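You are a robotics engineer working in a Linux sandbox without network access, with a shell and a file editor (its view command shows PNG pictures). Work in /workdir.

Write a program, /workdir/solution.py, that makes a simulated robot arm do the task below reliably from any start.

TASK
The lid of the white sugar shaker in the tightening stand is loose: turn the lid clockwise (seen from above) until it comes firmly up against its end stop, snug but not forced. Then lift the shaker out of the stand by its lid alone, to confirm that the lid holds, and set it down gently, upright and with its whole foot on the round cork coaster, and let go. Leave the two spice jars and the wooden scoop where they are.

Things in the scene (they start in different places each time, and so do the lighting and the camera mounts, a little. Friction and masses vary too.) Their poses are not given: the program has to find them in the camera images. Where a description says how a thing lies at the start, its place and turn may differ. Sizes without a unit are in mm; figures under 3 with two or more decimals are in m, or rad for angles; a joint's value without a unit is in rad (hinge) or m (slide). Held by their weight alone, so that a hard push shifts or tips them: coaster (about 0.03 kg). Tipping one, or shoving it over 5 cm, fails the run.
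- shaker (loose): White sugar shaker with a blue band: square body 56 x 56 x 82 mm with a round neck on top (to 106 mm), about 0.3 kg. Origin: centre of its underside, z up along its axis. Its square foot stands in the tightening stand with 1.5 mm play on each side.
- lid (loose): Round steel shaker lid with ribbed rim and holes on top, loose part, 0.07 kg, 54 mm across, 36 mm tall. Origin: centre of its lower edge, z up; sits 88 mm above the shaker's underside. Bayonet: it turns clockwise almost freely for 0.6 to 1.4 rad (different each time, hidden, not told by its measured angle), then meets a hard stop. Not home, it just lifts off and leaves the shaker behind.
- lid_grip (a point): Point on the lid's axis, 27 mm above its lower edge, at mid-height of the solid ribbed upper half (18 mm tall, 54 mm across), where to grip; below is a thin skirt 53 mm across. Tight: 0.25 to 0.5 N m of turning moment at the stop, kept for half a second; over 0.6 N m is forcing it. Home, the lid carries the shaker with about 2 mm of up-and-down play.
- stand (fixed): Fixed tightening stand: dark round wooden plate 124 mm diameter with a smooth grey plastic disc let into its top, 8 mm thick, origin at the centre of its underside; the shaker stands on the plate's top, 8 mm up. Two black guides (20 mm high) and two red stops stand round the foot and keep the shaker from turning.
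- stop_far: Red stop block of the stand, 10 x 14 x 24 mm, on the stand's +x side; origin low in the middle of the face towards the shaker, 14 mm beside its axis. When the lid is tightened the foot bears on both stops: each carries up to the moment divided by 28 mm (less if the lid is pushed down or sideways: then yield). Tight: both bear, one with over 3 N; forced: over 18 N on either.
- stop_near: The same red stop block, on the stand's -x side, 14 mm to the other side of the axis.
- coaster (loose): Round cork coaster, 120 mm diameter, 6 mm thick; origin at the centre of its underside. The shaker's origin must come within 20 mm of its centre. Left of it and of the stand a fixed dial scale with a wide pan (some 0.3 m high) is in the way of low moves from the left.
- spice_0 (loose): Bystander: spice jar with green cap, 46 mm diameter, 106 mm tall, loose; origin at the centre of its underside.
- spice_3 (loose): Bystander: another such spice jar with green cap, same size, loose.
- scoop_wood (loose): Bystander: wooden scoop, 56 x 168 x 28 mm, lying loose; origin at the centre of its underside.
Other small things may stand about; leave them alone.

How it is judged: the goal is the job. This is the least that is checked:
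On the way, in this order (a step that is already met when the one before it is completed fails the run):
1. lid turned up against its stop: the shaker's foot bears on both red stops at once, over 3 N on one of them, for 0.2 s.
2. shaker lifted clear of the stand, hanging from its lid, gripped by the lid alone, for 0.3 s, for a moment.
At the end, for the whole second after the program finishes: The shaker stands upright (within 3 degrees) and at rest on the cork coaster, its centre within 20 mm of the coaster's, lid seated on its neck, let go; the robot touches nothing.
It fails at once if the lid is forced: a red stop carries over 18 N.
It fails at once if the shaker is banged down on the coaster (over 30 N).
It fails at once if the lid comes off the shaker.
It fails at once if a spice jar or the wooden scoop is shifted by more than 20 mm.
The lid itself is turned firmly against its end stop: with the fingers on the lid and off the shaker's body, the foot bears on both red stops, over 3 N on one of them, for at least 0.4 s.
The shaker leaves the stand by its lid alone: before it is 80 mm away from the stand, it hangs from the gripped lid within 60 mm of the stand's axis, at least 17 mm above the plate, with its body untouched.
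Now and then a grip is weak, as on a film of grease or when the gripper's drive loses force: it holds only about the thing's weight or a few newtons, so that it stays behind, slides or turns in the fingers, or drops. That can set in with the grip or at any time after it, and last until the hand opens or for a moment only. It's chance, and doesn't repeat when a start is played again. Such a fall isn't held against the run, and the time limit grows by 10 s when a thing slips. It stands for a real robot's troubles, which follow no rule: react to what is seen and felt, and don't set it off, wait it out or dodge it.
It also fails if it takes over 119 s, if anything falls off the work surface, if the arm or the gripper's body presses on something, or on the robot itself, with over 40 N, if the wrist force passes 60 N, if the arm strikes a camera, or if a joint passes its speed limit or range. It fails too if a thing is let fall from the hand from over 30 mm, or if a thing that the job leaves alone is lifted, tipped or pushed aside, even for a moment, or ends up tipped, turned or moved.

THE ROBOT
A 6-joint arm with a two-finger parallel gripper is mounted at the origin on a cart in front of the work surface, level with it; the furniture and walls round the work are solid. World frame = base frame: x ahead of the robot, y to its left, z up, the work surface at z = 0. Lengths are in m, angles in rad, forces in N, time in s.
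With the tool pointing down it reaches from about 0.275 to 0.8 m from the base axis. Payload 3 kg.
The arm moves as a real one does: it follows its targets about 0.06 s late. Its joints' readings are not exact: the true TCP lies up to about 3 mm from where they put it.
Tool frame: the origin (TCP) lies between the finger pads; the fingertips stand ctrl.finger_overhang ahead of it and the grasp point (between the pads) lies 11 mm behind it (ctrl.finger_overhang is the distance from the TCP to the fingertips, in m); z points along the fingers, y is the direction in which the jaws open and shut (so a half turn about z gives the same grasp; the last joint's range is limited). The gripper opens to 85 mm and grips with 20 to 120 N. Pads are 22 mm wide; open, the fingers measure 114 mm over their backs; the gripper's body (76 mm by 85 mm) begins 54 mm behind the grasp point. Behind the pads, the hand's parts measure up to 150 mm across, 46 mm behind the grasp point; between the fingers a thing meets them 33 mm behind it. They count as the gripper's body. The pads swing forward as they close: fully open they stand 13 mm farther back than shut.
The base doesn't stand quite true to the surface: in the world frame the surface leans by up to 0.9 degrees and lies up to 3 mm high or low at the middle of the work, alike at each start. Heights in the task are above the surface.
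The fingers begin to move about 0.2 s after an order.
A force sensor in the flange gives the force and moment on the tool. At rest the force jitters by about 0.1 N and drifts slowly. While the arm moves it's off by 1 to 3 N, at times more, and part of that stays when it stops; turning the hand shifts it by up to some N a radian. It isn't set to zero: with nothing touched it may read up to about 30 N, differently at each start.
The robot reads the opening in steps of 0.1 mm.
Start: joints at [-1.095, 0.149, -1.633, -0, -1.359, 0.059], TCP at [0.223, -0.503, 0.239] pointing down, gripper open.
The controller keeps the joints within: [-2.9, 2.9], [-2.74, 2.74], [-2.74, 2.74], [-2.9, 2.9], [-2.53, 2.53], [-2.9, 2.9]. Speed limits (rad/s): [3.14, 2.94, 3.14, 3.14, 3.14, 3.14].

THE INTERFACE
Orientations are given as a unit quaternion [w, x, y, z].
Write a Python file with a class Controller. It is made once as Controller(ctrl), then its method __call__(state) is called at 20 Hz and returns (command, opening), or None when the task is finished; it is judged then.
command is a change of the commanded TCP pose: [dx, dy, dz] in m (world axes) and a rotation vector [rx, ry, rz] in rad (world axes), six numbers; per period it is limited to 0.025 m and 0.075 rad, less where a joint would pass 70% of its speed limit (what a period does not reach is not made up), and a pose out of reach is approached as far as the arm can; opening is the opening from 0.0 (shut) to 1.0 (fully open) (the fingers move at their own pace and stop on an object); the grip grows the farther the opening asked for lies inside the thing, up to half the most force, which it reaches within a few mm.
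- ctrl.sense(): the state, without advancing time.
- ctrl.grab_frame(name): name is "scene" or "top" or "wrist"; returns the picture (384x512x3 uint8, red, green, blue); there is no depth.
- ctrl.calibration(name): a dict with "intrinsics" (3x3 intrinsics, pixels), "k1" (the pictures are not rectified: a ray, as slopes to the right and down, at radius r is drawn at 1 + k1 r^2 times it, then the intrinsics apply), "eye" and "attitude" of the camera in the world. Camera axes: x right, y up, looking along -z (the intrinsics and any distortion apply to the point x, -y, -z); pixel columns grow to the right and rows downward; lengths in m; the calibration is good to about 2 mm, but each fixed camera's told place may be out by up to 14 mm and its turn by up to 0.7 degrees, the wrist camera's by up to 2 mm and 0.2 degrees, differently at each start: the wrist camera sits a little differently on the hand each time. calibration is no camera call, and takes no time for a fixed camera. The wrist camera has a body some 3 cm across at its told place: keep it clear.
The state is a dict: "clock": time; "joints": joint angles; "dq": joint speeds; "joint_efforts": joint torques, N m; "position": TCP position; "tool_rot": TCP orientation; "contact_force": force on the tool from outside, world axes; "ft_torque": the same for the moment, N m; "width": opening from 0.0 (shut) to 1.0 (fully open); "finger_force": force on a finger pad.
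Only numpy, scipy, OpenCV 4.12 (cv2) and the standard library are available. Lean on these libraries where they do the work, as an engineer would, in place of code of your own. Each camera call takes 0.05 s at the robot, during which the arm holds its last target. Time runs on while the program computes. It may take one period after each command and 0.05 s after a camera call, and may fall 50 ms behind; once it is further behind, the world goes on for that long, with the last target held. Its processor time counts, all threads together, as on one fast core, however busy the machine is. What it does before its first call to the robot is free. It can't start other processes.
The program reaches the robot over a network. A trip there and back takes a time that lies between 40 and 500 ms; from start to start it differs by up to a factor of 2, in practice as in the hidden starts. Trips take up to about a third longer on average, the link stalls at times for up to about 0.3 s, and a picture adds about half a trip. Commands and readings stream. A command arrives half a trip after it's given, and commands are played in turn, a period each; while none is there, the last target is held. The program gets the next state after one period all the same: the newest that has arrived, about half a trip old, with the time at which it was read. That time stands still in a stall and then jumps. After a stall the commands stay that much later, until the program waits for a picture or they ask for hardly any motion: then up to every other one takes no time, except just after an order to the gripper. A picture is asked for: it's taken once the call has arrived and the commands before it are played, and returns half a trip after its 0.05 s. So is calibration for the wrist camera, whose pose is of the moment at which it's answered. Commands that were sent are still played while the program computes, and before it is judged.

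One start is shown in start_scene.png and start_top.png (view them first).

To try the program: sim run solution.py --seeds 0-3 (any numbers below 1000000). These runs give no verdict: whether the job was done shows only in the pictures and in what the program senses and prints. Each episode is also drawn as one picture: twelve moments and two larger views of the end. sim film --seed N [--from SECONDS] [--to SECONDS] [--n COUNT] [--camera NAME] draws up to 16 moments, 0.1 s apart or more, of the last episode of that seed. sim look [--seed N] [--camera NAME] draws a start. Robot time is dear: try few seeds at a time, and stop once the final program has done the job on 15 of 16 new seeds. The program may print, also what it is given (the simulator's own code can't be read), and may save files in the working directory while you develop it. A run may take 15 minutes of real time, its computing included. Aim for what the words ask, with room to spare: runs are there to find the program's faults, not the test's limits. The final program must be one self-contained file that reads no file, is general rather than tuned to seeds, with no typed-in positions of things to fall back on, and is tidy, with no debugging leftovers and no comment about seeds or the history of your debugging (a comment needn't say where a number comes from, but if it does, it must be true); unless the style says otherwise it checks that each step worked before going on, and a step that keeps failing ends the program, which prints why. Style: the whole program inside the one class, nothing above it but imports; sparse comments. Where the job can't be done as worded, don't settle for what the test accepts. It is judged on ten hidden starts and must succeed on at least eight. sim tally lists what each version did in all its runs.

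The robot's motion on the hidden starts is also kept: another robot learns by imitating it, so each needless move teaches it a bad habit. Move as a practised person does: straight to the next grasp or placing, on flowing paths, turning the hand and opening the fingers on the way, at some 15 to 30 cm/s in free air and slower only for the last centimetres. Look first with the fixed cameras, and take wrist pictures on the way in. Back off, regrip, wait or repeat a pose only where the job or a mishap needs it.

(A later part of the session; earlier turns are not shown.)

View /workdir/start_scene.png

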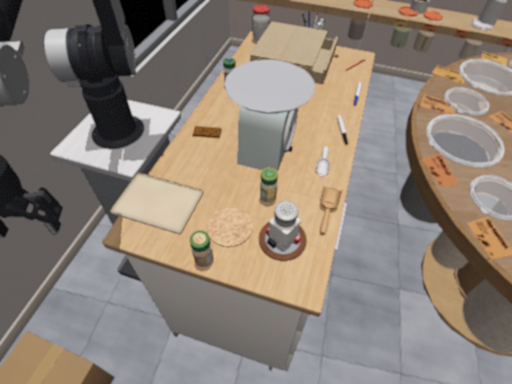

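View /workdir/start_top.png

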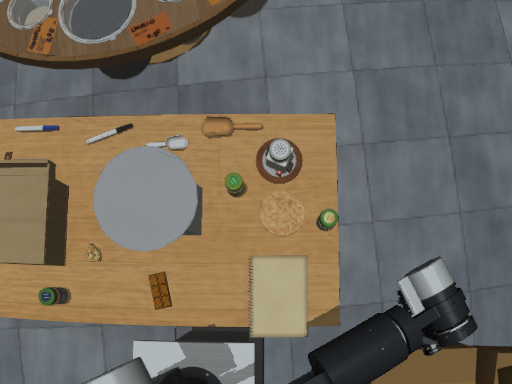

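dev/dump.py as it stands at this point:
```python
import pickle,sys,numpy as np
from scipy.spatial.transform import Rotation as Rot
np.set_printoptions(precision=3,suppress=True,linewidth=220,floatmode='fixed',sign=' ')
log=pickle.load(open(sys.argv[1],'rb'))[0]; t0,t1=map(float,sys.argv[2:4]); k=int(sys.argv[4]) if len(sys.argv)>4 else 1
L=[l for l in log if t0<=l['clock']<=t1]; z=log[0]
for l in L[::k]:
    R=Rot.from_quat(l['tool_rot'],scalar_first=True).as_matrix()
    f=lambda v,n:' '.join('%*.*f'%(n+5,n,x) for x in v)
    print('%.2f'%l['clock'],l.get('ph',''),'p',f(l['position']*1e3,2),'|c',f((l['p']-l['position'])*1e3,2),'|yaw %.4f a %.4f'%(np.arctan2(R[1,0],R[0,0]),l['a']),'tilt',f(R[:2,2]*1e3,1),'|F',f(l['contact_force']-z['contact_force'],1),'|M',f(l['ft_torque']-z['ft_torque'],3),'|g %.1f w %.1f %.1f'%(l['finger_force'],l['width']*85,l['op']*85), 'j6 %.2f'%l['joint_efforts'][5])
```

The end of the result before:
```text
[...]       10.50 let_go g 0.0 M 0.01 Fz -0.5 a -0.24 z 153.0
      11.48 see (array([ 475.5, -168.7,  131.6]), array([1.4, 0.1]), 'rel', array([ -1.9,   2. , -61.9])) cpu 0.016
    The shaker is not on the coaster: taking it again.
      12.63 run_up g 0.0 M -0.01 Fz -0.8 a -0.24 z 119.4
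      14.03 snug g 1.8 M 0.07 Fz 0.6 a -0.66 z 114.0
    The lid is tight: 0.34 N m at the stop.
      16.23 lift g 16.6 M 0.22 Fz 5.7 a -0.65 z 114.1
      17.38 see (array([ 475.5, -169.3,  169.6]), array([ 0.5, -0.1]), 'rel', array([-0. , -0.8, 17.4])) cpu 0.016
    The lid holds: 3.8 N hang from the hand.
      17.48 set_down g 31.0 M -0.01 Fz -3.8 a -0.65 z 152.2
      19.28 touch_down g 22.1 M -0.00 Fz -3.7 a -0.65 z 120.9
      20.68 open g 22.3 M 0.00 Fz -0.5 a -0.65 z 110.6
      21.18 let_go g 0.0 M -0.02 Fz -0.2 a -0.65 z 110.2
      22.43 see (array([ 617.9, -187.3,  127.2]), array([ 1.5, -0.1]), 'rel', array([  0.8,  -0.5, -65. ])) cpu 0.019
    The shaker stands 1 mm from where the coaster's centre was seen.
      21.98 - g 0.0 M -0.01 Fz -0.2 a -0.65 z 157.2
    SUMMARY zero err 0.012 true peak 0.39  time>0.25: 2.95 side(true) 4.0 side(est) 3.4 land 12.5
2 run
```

```bash
cd /workdir; python3 dev/dump.py dev/runs/1799215768295682779.pkl 8.5 10.1 | cut -c1-230; python3 dev/dump.py dev/runs/1799215768295682779.pkl 18.9 21.6 | cut -c1-230;  python3 dev/dump.py dev/runs/1799215746074417055.pkl 13.3 15.6 2| cut -c1-230
```

View /workdir/pics/film_29_29.png

```text
8.54 lift p  477.31 -169.22  114.32 |c   -0.52   -0.61   -0.41 |yaw -1.4120 a -0.2403 tilt    1.2   -0.2 |F    0.9    0.9    5.3 |M    0.314   -0.134    0.186 |g 17.3 w 52.7 51.6 j6 -0.59
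8.59 lift p  477.30 -169.21  114.31 |c   -0.51   -0.62    0.16 |yaw -1.4096 a -0.2403 tilt    1.1   -0.2 |F    1.0    1.4    4.8 |M    0.313   -0.103    0.171 |g 17.3 w 52.7 51.6 j6 -0.65
8.63 lift p  477.28 -169.21  114.30 |c   -0.49   -0.62    1.52 |yaw -1.4070 a -0.2403 tilt    1.1   -0.2 |F    1.0    1.4    4.2 |M    0.301   -0.072    0.128 |g 17.3 w 52.7 51.6 j6 -0.65
8.68 lift p  477.27 -169.22  114.30 |c   -0.49   -0.61    3.89 |yaw -1.4045 a -0.2403 tilt    1.1   -0.2 |F    0.8    1.5    4.7 |M    0.274    0.006    0.092 |g 17.3 w 52.7 51.6 j6 -0.69
8.73 lift p  477.26 -169.22  114.29 |c   -0.48   -0.61    7.30 |yaw -1.4010 a -0.2403 tilt    1.1   -0.2 |F    0.4    0.9    4.4 |M    0.241    0.062    0.046 |g 17.3 w 52.7 51.6 j6 -0.72
8.78 lift p  477.26 -169.22  114.28 |c   -0.47   -0.61   11.49 |yaw -1.3981 a -0.2403 tilt    1.0   -0.2 |F    0.1    0.9    4.6 |M    0.218    0.111    0.015 |g 17.3 w 52.7 51.6 j6 -0.77
8.84 lift p  477.25 -169.23  114.28 |c   -0.46   -0.60   16.12 |yaw -1.3958 a -0.2403 tilt    1.0   -0.2 |F    0.1    0.9    4.3 |M    0.185    0.151   -0.000 |g 17.3 w 52.7 51.6 j6 -0.76
8.88 lift p  477.23 -169.24  114.26 |c   -0.44   -0.59   20.89 |yaw -1.3953 a -0.2403 tilt    1.0   -0.2 |F    0.2    0.6    4.2 |M    0.196    0.157    0.001 |g 17.3 w 52.7 51.6 j6 -0.77
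8.88 lift p  477.23 -169.24  114.26 |c   -0.44   -0.59   25.52 |yaw -1.3953 a -0.2403 tilt    1.0   -0.2 |F    0.2    0.6    4.2 |M    0.196    0.157    0.001 |g 17.3 w 52.7 51.6 j6 -0.77
8.88 lift p  477.23 -169.24  114.26 |c   -0.44   -0.59   29.71 |yaw -1.3953 a -0.2403 tilt    1.0   -0.2 |F    0.2    0.6    4.2 |M    0.196    0.157    0.001 |g 17.3 w 52.7 51.6 j6 -0.77
8.88 lift p  477.23 -169.24  114.26 |c   -0.44   -0.59   33.11 |yaw -1.3953 a -0.2403 tilt    1.0   -0.2 |F    0.2    0.6    4.2 |M    0.196    0.157    0.001 |g 17.3 w 52.7 51.6 j6 -0.77
9.07 lift p  474.75 -169.01  114.87 |c    2.03   -0.82   34.88 |yaw -1.3935 a -0.2403 tilt   -6.7    0.4 |F    1.3   -1.2   -1.0 |M    0.057   -0.147    0.026 |g 31.4 w 52.2 51.6 j6 -0.75
9.15 lift p  473.30 -168.63  116.26 |c    3.48   -1.20   34.83 |yaw -1.3935 a -0.2403 tilt  -10.3    1.3 |F    1.3   -1.1   -1.6 |M   -0.082   -0.219    0.047 |g 31.4 w 52.2 51.6 j6 -0.84
9.20 lift p  473.96 -168.82  117.19 |c    2.83   -1.01   34.47 |yaw -1.3936 a -0.2403 tilt   -8.5    0.8 |F    2.4   -0.3   -2.1 |M    0.045   -0.227   -0.011 |g 30.8 w 52.2 51.6 j6 -0.88
9.25 lift p  474.52 -168.98  118.69 |c    2.26   -0.85   33.10 |yaw -1.3936 a -0.2403 tilt   -7.1    0.4 |F    1.4    0.4   -2.5 |M    0.046   -0.129   -0.035 |g 25.8 w 52.2 51.6 j6 -0.91
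9.28 lift p  474.65 -169.02  120.93 |c    2.14   -0.81   30.86 |yaw -1.3935 a -0.2403 tilt   -7.1    0.4 |F   -0.2   -0.4   -1.8 |M    0.039   -0.037   -0.032 |g 16.4 w 52.2 51.6 j6 -0.97
9.90 lift p  476.97 -170.54  153.00 |c   -0.18    0.71   -1.22 |yaw -1.3946 a -0.2403 tilt    1.1   -2.0 |F    0.7   -0.7   -0.1 |M    0.004    0.012   -0.022 |g 0.0 w 51.6 51.6 j6 -0.81
9.95 touch_down p  476.97 -170.52  153.00 |c   -0.18    0.69   -1.62 |yaw -1.3946 a -0.2403 tilt    1.1   -2.0 |F    0.7   -0.8    0.0 |M   -0.002    0.009   -0.016 |g 0.0 w 51.6 52.4 j6 -0.81
9.99 open p  476.97 -170.54  153.00 |c   -0.18    0.70   -1.62 |yaw -1.3946 a -0.2403 tilt    1.1   -2.0 |F    0.7   -0.6   -0.1 |M    0.002    0.007   -0.011 |g 0.0 w 51.6 72.0 j6 -0.82
10.05 open p  476.96 -170.54  153.00 |c   -0.18    0.71   -1.62 |yaw -1.3946 a -0.2403 tilt    1.1   -2.0 |F    0.7   -0.9    0.0 |M    0.012    0.009   -0.031 |g 0.0 w 51.6 72.0 j6 -0.81
10.10 open p  476.96 -170.53  152.99 |c   -0.18    0.70   -1.61 |yaw -1.3946 a -0.2403 tilt    1.1   -2.0 |F    0.5   -0.7   -0.0 |M   -0.013    0.016   -0.028 |g 0.0 w 51.6 72.0 j6 -0.82
18.93 set_down p  619.43 -187.85  140.66 |c   -2.61    0.78  -20.42 |yaw -1.8019 a -0.6485 tilt    5.1   -1.5 |F    1.1   -2.7   -3.0 |M    0.088   -0.040   -0.049 |g 22.2 w 52.5 52.4 j6 0.76
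18.97 set_down p  619.57 -187.84  138.28 |c   -2.75    0.77  -19.17 |yaw -1.8020 a -0.6485 tilt    6.0   -1.8 |F    1.2   -2.6   -2.8 |M    0.060    0.045   -0.040 |g 22.2 w 52.5 52.4 j6 0.79
19.03 set_down p  618.69 -187.57  132.90 |c   -1.87    0.49  -14.88 |yaw -1.8021 a -0.6485 tilt    4.3   -1.3 |F    0.5   -1.8   -3.7 |M    0.018   -0.011   -0.044 |g 22.1 w 52.5 52.4 j6 0.76
19.07 set_down p  618.06 -187.42  129.70 |c   -1.25    0.34  -12.67 |yaw -1.8023 a -0.6485 tilt    2.8   -0.9 |F    0.7   -2.4   -3.4 |M   -0.072    0.033   -0.048 |g 22.1 w 52.5 52.4 j6 0.77
19.12 set_down p  617.62 -187.32  126.95 |c   -0.81    0.24  -10.73 |yaw -1.8024 a -0.6485 tilt    1.6   -0.7 |F    1.2   -1.8   -3.6 |M   -0.033   -0.019   -0.047 |g 22.1 w 52.5 52.4 j6 0.78
19.17 set_down p  617.35 -187.24  124.43 |c   -0.54    0.17   -8.77 |yaw -1.8025 a -0.6485 tilt    0.9   -0.5 |F    0.9   -2.6   -3.7 |M   -0.017   -0.013   -0.055 |g 22.1 w 52.5 52.4 j6 0.78
19.23 set_down p  617.15 -187.19  122.35 |c   -0.34    0.11   -7.01 |yaw -1.8026 a -0.6485 tilt    0.2   -0.3 |F    0.9   -2.8   -3.8 |M    0.078    0.054   -0.042 |g 22.1 w 52.5 52.4 j6 0.75
19.28 touch_down p  617.09 -187.20  120.88 |c   -0.28    0.12   -5.79 |yaw -1.8026 a -0.6485 tilt    0.0   -0.4 |F    1.0   -2.3   -3.5 |M    0.102    0.054   -0.041 |g 22.1 w 52.5 52.4 j6 0.77
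19.32 touch_down p  617.05 -187.47  119.99 |c   -0.24    0.39   -5.15 |yaw -1.8023 a -0.6485 tilt   -0.1   -1.2 |F    0.7   -1.8   -3.6 |M    0.055    0.045   -0.057 |g 22.1 w 52.5 52.4 j6 0.77
19.37 touch_down p  617.07 -187.64  119.14 |c   -0.26    0.57   -4.55 |yaw -1.8022 a -0.6485 tilt    0.0   -1.8 |F    1.3   -1.9   -3.5 |M    0.027    0.005   -0.054 |g 22.1 w 52.5 52.4 j6 0.76
19.43 touch_down p  617.12 -187.66  117.76 |c   -0.31    0.58   -3.42 |yaw -1.8022 a -0.6485 tilt    0.2   -1.8 |F    1.8   -2.8   -2.7 |M   -0.047   -0.002   -0.035 |g 22.1 w 52.5 52.4 j6 0.78
19.48 touch_down p  617.08 -187.63  116.91 |c   -0.27    0.55   -2.82 |yaw -1.8022 a -0.6485 tilt    0.1   -1.8 |F    0.9   -2.5   -3.2 |M   -0.018   -0.042   -0.058 |g 22.1 w 52.5 52.4 j6 0.77
19.53 touch_down p  616.99 -187.61  116.26 |c   -0.18    0.54   -2.42 |yaw -1.8022 a -0.6485 tilt   -0.1   -1.7 |F    1.2   -2.8   -3.3 |M   -0.019    0.013   -0.043 |g 22.1 w 52.5 52.4 j6 0.77
19.57 touch_down p  616.87 -187.56  115.91 |c   -0.05    0.49   -2.33 |yaw -1.8023 a -0.6485 tilt   -0.5   -1.6 |F    1.1   -2.8   -3.5 |M    0.071    0.032   -0.055 |g 22.1 w 52.5 52.4 j6 0.76
19.62 touch_down p  616.82 -187.57  115.68 |c   -0.00    0.49   -2.34 |yaw -1.8023 a -0.6485 tilt   -0.6   -1.6 |F    1.1   -2.3   -3.6 |M    0.090    0.049   -0.055 |g 22.1 w 52.5 52.4 j6 0.77
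19.67 touch_down p  616.82 -187.57  115.50 |c   -0.01    0.49   -2.42 |yaw -1.8023 a -0.6485 tilt   -0.6   -1.6 |F    0.9   -2.8   -3.2 |M    0.064    0.071   -0.049 |g 22.1 w 52.5 52.4 j6 0.78
19.72 touch_down p  616.89 -187.58  115.31 |c   -0.08    0.50   -2.47 |yaw -1.8023 a -0.6485 tilt   -0.4   -1.7 |F    1.1   -2.6   -4.0 |M    0.059   -0.014   -0.047 |g 22.1 w 52.5 52.4 j6 0.77
19.78 touch_down p  616.98 -187.64  115.00 |c   -0.17    0.56   -2.41 |yaw -1.8023 a -0.6485 tilt   -0.1   -1.8 |F    1.0   -3.0   -3.5 |M   -0.034    0.009   -0.053 |g 22.1 w 52.5 52.4 j6 0.77
19.82 touch_down p  617.02 -187.62  114.85 |c   -0.20    0.54   -2.51 |yaw -1.8023 a -0.6485 tilt    0.0   -1.8 |F    1.0   -2.7   -3.6 |M   -0.001   -0.039   -0.042 |g 22.1 w 52.5 52.4 j6 0.78
19.88 touch_down p  616.98 -187.62  114.51 |c   -0.16    0.54   -2.42 |yaw -1.8023 a -0.6485 tilt   -0.1   -1.8 |F    1.0   -2.8   -2.9 |M   -0.020    0.009   -0.054 |g 22.1 w 52.5 52.4 j6 0.78
19.93 touch_down p  616.86 -187.57  114.16 |c   -0.05    0.49   -2.32 |yaw -1.8023 a -0.6485 tilt   -0.4   -1.6 |F    1.2   -2.5   -3.1 |M    0.078    0.016   -0.045 |g 22.1 w 52.5 52.4 j6 0.77
19.97 touch_down p  616.82 -187.57  113.96 |c   -0.01    0.49   -2.37 |yaw -1.8023 a -0.6485 tilt   -0.5   -1.6 |F    0.6   -2.6   -3.2 |M    0.074    0.035   -0.049 |g 22.1 w 52.5 52.4 j6 0.77
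20.01 touch_down p  616.80 -187.57  113.72 |c    0.02    0.49   -2.38 |yaw -1.8023 a -0.6485 tilt   -0.6   -1.6 |F    0.9   -2.9   -3.5 |M    0.054    0.063   -0.052 |g 22.1 w 52.5 52.4 j6 0.76
20.06 touch_down p  616.81 -187.57  113.45 |c    0.00    0.50   -2.36 |yaw -1.8023 a -0.6485 tilt   -0.6   -1.6 |F    0.7   -2.6   -3.5 |M    0.055   -0.028   -0.048 |g 22.1 w 52.5 52.4 j6 0.78
20.13 touch_down p  616.93 -187.61  113.11 |c   -0.12    0.53   -2.27 |yaw -1.8023 a -0.6485 tilt   -0.2   -1.7 |F    0.8   -3.1   -2.7 |M   -0.063   -0.023   -0.048 |g 22.2 w 52.5 52.4 j6 0.76
20.18 touch_down p  616.96 -187.61  112.94 |c   -0.14    0.54   -2.35 |yaw -1.8023 a -0.6485 tilt   -0.1   -1.7 |F    0.7   -2.9   -3.4 |M   -0.003   -0.014   -0.052 |g 22.1 w 52.5 52.4 j6 0.76
20.22 touch_down p  616.93 -187.60  112.74 |c   -0.11    0.52   -2.40 |yaw -1.8023 a -0.6485 tilt   -0.2   -1.7 |F    0.7   -2.3   -3.2 |M    0.047    0.028   -0.042 |g 22.1 w 52.5 52.4 j6 0.77
20.27 touch_down p  616.85 -187.57  112.47 |c   -0.04    0.50   -2.38 |yaw -1.8023 a -0.6485 tilt   -0.5   -1.6 |F    0.5   -2.5   -2.2 |M    0.071    0.039   -0.044 |g 22.2 w 52.5 52.4 j6 0.79
20.32 touch_down p  616.87 -187.59  112.25 |c   -0.06    0.52   -2.41 |yaw -1.8023 a -0.6485 tilt   -0.4   -1.7 |F    1.1   -2.7   -2.4 |M   -0.037   -0.054   -0.050 |g 22.2 w 52.5 52.4 j6 0.78
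20.38 touch_down p  617.04 -187.62  112.05 |c   -0.22    0.54   -2.46 |yaw -1.8023 a -0.6485 tilt    0.1   -1.8 |F    1.5   -2.1   -0.9 |M    0.040   -0.033   -0.041 |g 22.3 w 52.5 52.4 j6 0.78
20.43 touch_down p  617.12 -187.64  111.90 |c   -0.30    0.56   -2.31 |yaw -1.8023 a -0.6485 tilt    0.3   -1.8 |F    1.3   -1.9    0.1 |M    0.072   -0.071   -0.042 |g 22.3 w 52.5 52.4 j6 0.78
20.48 touch_down p  617.18 -187.67  111.77 |c   -0.37    0.59   -2.18 |yaw -1.8023 a -0.6485 tilt    0.5   -1.9 |F    1.3   -2.0    0.4 |M    0.048   -0.057   -0.035 |g 22.3 w 52.5 52.4 j6 0.78
20.52 touch_down p  617.18 -187.65  111.63 |c   -0.37    0.57   -2.04 |yaw -1.8023 a -0.6485 tilt    0.5   -1.9 |F    1.1   -2.3    0.3 |M    0.048   -0.067   -0.049 |g 22.3 w 52.5 52.4 j6 0.78
20.58 touch_down p  617.15 -187.65  111.27 |c   -0.33    0.57   -1.68 |yaw -1.8023 a -0.6485 tilt    0.4   -1.9 |F    1.4   -2.4    0.2 |M    0.069   -0.067   -0.053 |g 22.3 w 52.5 52.4 j6 0.79
20.62 touch_down p  617.12 -187.64  111.00 |c   -0.30    0.56   -1.41 |yaw -1.8023 a -0.6485 tilt    0.3   -1.8 |F    1.5   -1.7   -0.3 |M    0.068   -0.091   -0.039 |g 22.3 w 52.5 52.4 j6 0.79
20.68 open p  617.07 -187.61  110.64 |c   -0.26    0.54   -1.05 |yaw -1.8023 a -0.6485 tilt    0.2   -1.8 |F    1.8   -2.1   -0.6 |M    0.087   -0.102   -0.034 |g 22.3 w 52.5 72.0 j6 0.79
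20.73 open p  617.02 -187.61  110.33 |c   -0.20    0.53   -0.75 |yaw -1.8023 a -0.6485 tilt    0.0   -1.8 |F    1.9   -2.1   -0.6 |M    0.091   -0.112   -0.047 |g 22.3 w 52.5 72.0 j6 0.80
20.78 open p  616.97 -187.60  110.21 |c   -0.16    0.52   -0.62 |yaw -1.8023 a -0.6485 tilt   -0.1   -1.7 |F    1.6   -2.0   -0.5 |M    0.099   -0.134   -0.031 |g 22.3 w 52.5 72.0 j6 0.80
20.82 open p  616.96 -187.60  110.20 |c   -0.15    0.53   -0.61 |yaw -1.8023 a -0.6485 tilt   -0.1   -1.7 |F    1.7   -2.1   -0.5 |M    0.096   -0.140   -0.035 |g 22.3 w 52.5 72.0 j6 0.78
20.88 open p  616.97 -187.60  110.19 |c   -0.16    0.53   -0.61 |yaw -1.8023 a -0.6485 tilt   -0.1   -1.7 |F    1.3   -2.2   -0.6 |M    0.097   -0.134   -0.043 |g 22.3 w 52.5 72.0 j6 0.81
20.93 open p  616.97 -187.60  110.20 |c   -0.16    0.52   -0.61 |yaw -1.8023 a -0.6485 tilt   -0.1   -1.7 |F    1.8   -1.8   -0.4 |M    0.098   -0.144   -0.030 |g 22.3 w 52.5 72.0 j6 0.79
20.98 open p  616.96 -187.58  110.20 |c   -0.15    0.51   -0.61 |yaw -1.8023 a -0.6485 tilt   -0.2   -1.7 |F    1.4   -2.2   -0.3 |M    0.101   -0.129   -0.067 |g 22.3 w 52.5 72.0 j6 0.80
21.03 open p  616.97 -187.59  110.20 |c   -0.16    0.52   -0.61 |yaw -1.8023 a -0.6485 tilt   -0.1   -1.7 |F    1.9   -2.0   -0.6 |M    0.096   -0.133   -0.046 |g 22.3 w 52.5 72.0 j6 0.81
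21.08 open p  616.97 -187.60  110.20 |c   -0.15    0.53   -0.61 |yaw -1.8023 a -0.6485 tilt   -0.1   -1.7 |F    1.6   -2.2   -0.2 |M    0.099   -0.143   -0.037 |g 22.3 w 52.5 72.0 j6 0.78
21.13 open p  616.97 -187.60  110.20 |c   -0.15    0.52   -0.61 |yaw -1.8023 a -0.6485 tilt   -0.1   -1.7 |F    1.5   -2.2   -0.5 |M    0.083   -0.107   -0.055 |g 9.6 w 53.0 72.0 j6 0.80
21.18 let_go p  616.96 -187.61  110.20 |c   -0.14    0.53   -0.38 |yaw -1.8023 a -0.6485 tilt   -0.2   -1.8 |F    1.1   -2.3    0.3 |M    0.026   -0.004   -0.064 |g 0.0 w 59.5 72.0 j6 0.81
21.23 let_go p  616.95 -187.60  110.20 |c   -0.14    0.53    0.70 |yaw -1.8023 a -0.6485 tilt   -0.2   -1.7 |F    1.0   -2.6   -0.3 |M    0.010    0.002   -0.039 |g 0.0 w 66.6 72.0 j6 0.80
21.27 let_go p  616.96 -187.62  110.21 |c   -0.15    0.54    3.29 |yaw -1.8023 a -0.6485 tilt   -0.1   -1.7 |F    0.9   -2.4    0.1 |M    0.019   -0.003   -0.044 |g 0.0 w 71.5 72.0 j6 0.81
21.32 let_go p  616.97 -187.61  110.21 |c   -0.15    0.53    7.86 |yaw -1.8023 a -0.6485 tilt   -0.1   -1.7 |F    0.8   -2.5   -0.0 |M    0.025   -0.009   -0.046 |g 0.0 w 72.0 72.0 j6 0.82
21.38 let_go p  616.95 -187.61  110.20 |c   -0.14    0.54   14.40 |yaw -1.8023 a -0.6485 tilt   -0.2   -1.7 |F    1.0   -2.7   -0.3 |M    0.024    0.008   -0.043 |g 0.0 w 72.0 72.0 j6 0.81
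21.43 let_go p  616.96 -187.61  110.20 |c   -0.15    0.53   22.45 |yaw -1.8023 a -0.6485 tilt   -0.2   -1.7 |F    1.1   -2.5   -0.3 |M    0.026    0.006   -0.058 |g 0.0 w 72.0 72.0 j6 0.81
21.48 let_go p  616.97 -187.61  110.22 |c   -0.15    0.53   31.34 |yaw -1.8023 a -0.6485 tilt   -0.1   -1.7 |F    1.0   -2.6   -0.1 |M    0.030   -0.007   -0.051 |g 0.0 w 72.0 72.0 j6 0.82
21.52 let_go p  616.95 -187.61  110.20 |c   -0.14    0.53   40.49 |yaw -1.8023 a -0.6485 tilt   -0.2   -1.7 |F    0.9   -2.4   -0.1 |M    0.033   -0.002   -0.059 |g 0.0 w 72.0 72.0 j6 0.82
21.52 let_go p  616.95 -187.61  110.20 |c   -0.14    0.53   49.62 |yaw -1.8023 a -0.6485 tilt   -0.2   -1.7 |F    0.9   -2.4   -0.1 |M    0.033   -0.002   -0.059 |g 0.0 w 72.0 72.0 j6 0.82
13.30 touch_down p  644.56 -197.14  118.58 |c   -0.53    0.40   -4.54 |yaw -1.6718 a -0.5181 tilt    1.2   -1.7 |F    0.0   -2.1   -4.2 |M    0.022    0.008   -0.208 |g 21.2 w 52.5 52.4 j6 0.77
13.42 touch_down p  644.00 -196.99  116.27 |c    0.04    0.25   -2.73 |yaw -1.6719 a -0.5181 tilt   -0.6   -1.2 |F   -0.5   -2.3   -4.3 |M    0.044    0.037   -0.233 |g 21.2 w 52.5 52.4 j6 0.77
13.52 touch_down p  643.97 -197.01  115.94 |c    0.06    0.27   -2.89 |yaw -1.6719 a -0.5181 tilt   -0.7   -1.2 |F   -0.4   -2.5   -4.2 |M    0.046    0.028   -0.221 |g 21.2 w 52.5 52.4 j6 0.78
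13.59 touch_down p  644.18 -197.03  115.88 |c   -0.15    0.29   -3.33 |yaw -1.6719 a -0.5181 tilt   -0.1   -1.4 |F   -0.3   -2.3   -4.5 |M    0.036    0.038   -0.206 |g 21.2 w 52.5 52.4 j6 0.78
13.71 touch_down p  644.41 -197.10  115.54 |c   -0.38    0.36   -3.49 |yaw -1.6719 a -0.5181 tilt    0.4   -1.5 |F   -0.4   -2.1   -5.0 |M    0.039    0.033   -0.220 |g 21.2 w 52.5 52.4 j6 0.79
13.81 touch_down p  644.32 -197.08  114.93 |c   -0.29    0.34   -3.39 |yaw -1.6719 a -0.5181 tilt    0.3   -1.5 |F   -0.3   -1.9   -4.5 |M    0.038    0.032   -0.217 |g 21.2 w 52.5 52.4 j6 0.76
13.92 touch_down p  643.93 -196.97  113.99 |c    0.11    0.23   -2.95 |yaw -1.6719 a -0.5181 tilt   -0.6   -1.2 |F   -0.6   -2.7   -4.1 |M    0.039    0.023   -0.233 |g 21.2 w 52.5 52.4 j6 0.77
14.02 touch_down p  644.01 -196.99  113.54 |c    0.02    0.25   -2.99 |yaw -1.6719 a -0.5181 tilt   -0.4   -1.3 |F   -0.3   -2.5   -3.9 |M    0.046    0.009   -0.218 |g 21.2 w 52.5 52.4 j6 0.77
14.10 touch_down p  644.08 -197.02  113.20 |c   -0.05    0.28   -3.16 |yaw -1.6719 a -0.5181 tilt   -0.3   -1.3 |F   -0.5   -2.2   -4.3 |M    0.042    0.021   -0.226 |g 21.2 w 52.5 52.4 j6 0.79
14.21 touch_down p  644.12 -197.02  112.71 |c   -0.09    0.28   -3.17 |yaw -1.6719 a -0.5181 tilt   -0.2   -1.3 |F   -0.6   -2.1   -4.3 |M    0.037    0.030   -0.214 |g 21.2 w 52.5 52.4 j6 0.76
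14.30 touch_down p  644.33 -197.06  112.49 |c   -0.29    0.33   -3.45 |yaw -1.6719 a -0.5181 tilt    0.4   -1.5 |F   -0.2   -0.9   -1.4 |M    0.168   -0.015   -0.182 |g 21.4 w 52.5 52.4 j6 0.78
14.42 touch_down p  644.53 -197.11  112.27 |c   -0.50    0.37   -3.23 |yaw -1.6719 a -0.5181 tilt    0.9   -1.6 |F   -0.3   -0.9   -0.7 |M    0.163   -0.042   -0.199 |g 21.4 w 52.5 52.4 j6 0.78
14.52 touch_down p  644.70 -197.15  111.90 |c   -0.67    0.41   -2.86 |yaw -1.6719 a -0.5181 tilt    1.2   -1.7 |F    0.4   -1.0    0.3 |M    0.112   -0.071   -0.169 |g 21.4 w 52.5 52.4 j6 0.78
14.61 open p  644.31 -197.06  110.97 |c   -0.27    0.32   -1.92 |yaw -1.6719 a -0.5181 tilt    0.4   -1.5 |F    0.4   -0.7   -0.5 |M    0.115   -0.167   -0.161 |g 21.5 w 52.5 72.0 j6 0.78
14.72 open p  644.29 -197.04  110.39 |c   -0.26    0.30   -1.35 |yaw -1.6718 a -0.5181 tilt    0.4   -1.5 |F    0.0   -0.5    3.9 |M    0.210   -0.033   -0.158 |g 21.8 w 52.5 72.0 j6 0.77
14.82 open p  644.30 -197.04  110.37 |c   -0.27    0.30   -1.33 |yaw -1.6719 a -0.5181 tilt    0.4   -1.5 |F    0.2   -0.5    6.5 |M    0.231   -0.007   -0.153 |g 21.9 w 52.5 72.0 j6 0.79
14.92 open p  644.29 -197.05  110.36 |c   -0.26    0.31   -1.31 |yaw -1.6719 a -0.5181 tilt    0.3   -1.5 |F    0.4   -0.3    7.0 |M    0.227   -0.005   -0.173 |g 21.9 w 52.5 72.0 j6 0.79
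15.01 open p  644.29 -197.04  110.36 |c   -0.26    0.30   -1.32 |yaw -1.6718 a -0.5181 tilt    0.3   -1.5 |F    0.2   -0.3    6.9 |M    0.238   -0.002   -0.151 |g 21.9 w 52.5 72.0 j6 0.80
15.11 open p  644.29 -197.05  110.37 |c   -0.26    0.31   -1.33 |yaw -1.6719 a -0.5181 tilt    0.3   -1.5 |F    0.2   -0.4    6.8 |M    0.225   -0.001   -0.169 |g 21.9 w 52.5 72.0 j6 0.79
15.22 let_go p  644.20 -197.03  109.83 |c   -0.17    0.29   -0.54 |yaw -1.6719 a -0.5181 tilt    0.2   -1.4 |F    0.1   -1.6   -0.0 |M    0.035    0.006   -0.189 |g 0.0 w 63.0 72.0 j6 0.78
15.31 let_go p  644.00 -196.98  109.34 |c    0.03    0.25    3.67 |yaw -1.6719 a -0.5181 tilt   -0.5   -1.2 |F    0.0   -1.3   -0.1 |M    0.038    0.003   -0.177 |g 0.0 w 71.9 72.0 j6 0.79
15.38 let_go p  643.96 -196.99  109.25 |c    0.07    0.25   14.99 |yaw -1.6719 a -0.5181 tilt   -0.6   -1.2 |F   -0.1   -1.4    0.6 |M    0.030   -0.017   -0.183 |g 0.0 w 72.0 72.0 j6 0.78
15.52 let_go p  643.96 -196.99  109.26 |c    0.07    0.25   32.15 |yaw -1.6719 a -0.5181 tilt   -0.6   -1.2 |F   -0.2   -1.3    0.6 |M    0.021   -0.015   -0.186 |g 0.0 w 72.0 72.0 j6 0.79
```

```text
The path /workdir/pics/film_29_29.png does not exist. Please provide a valid path.
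```

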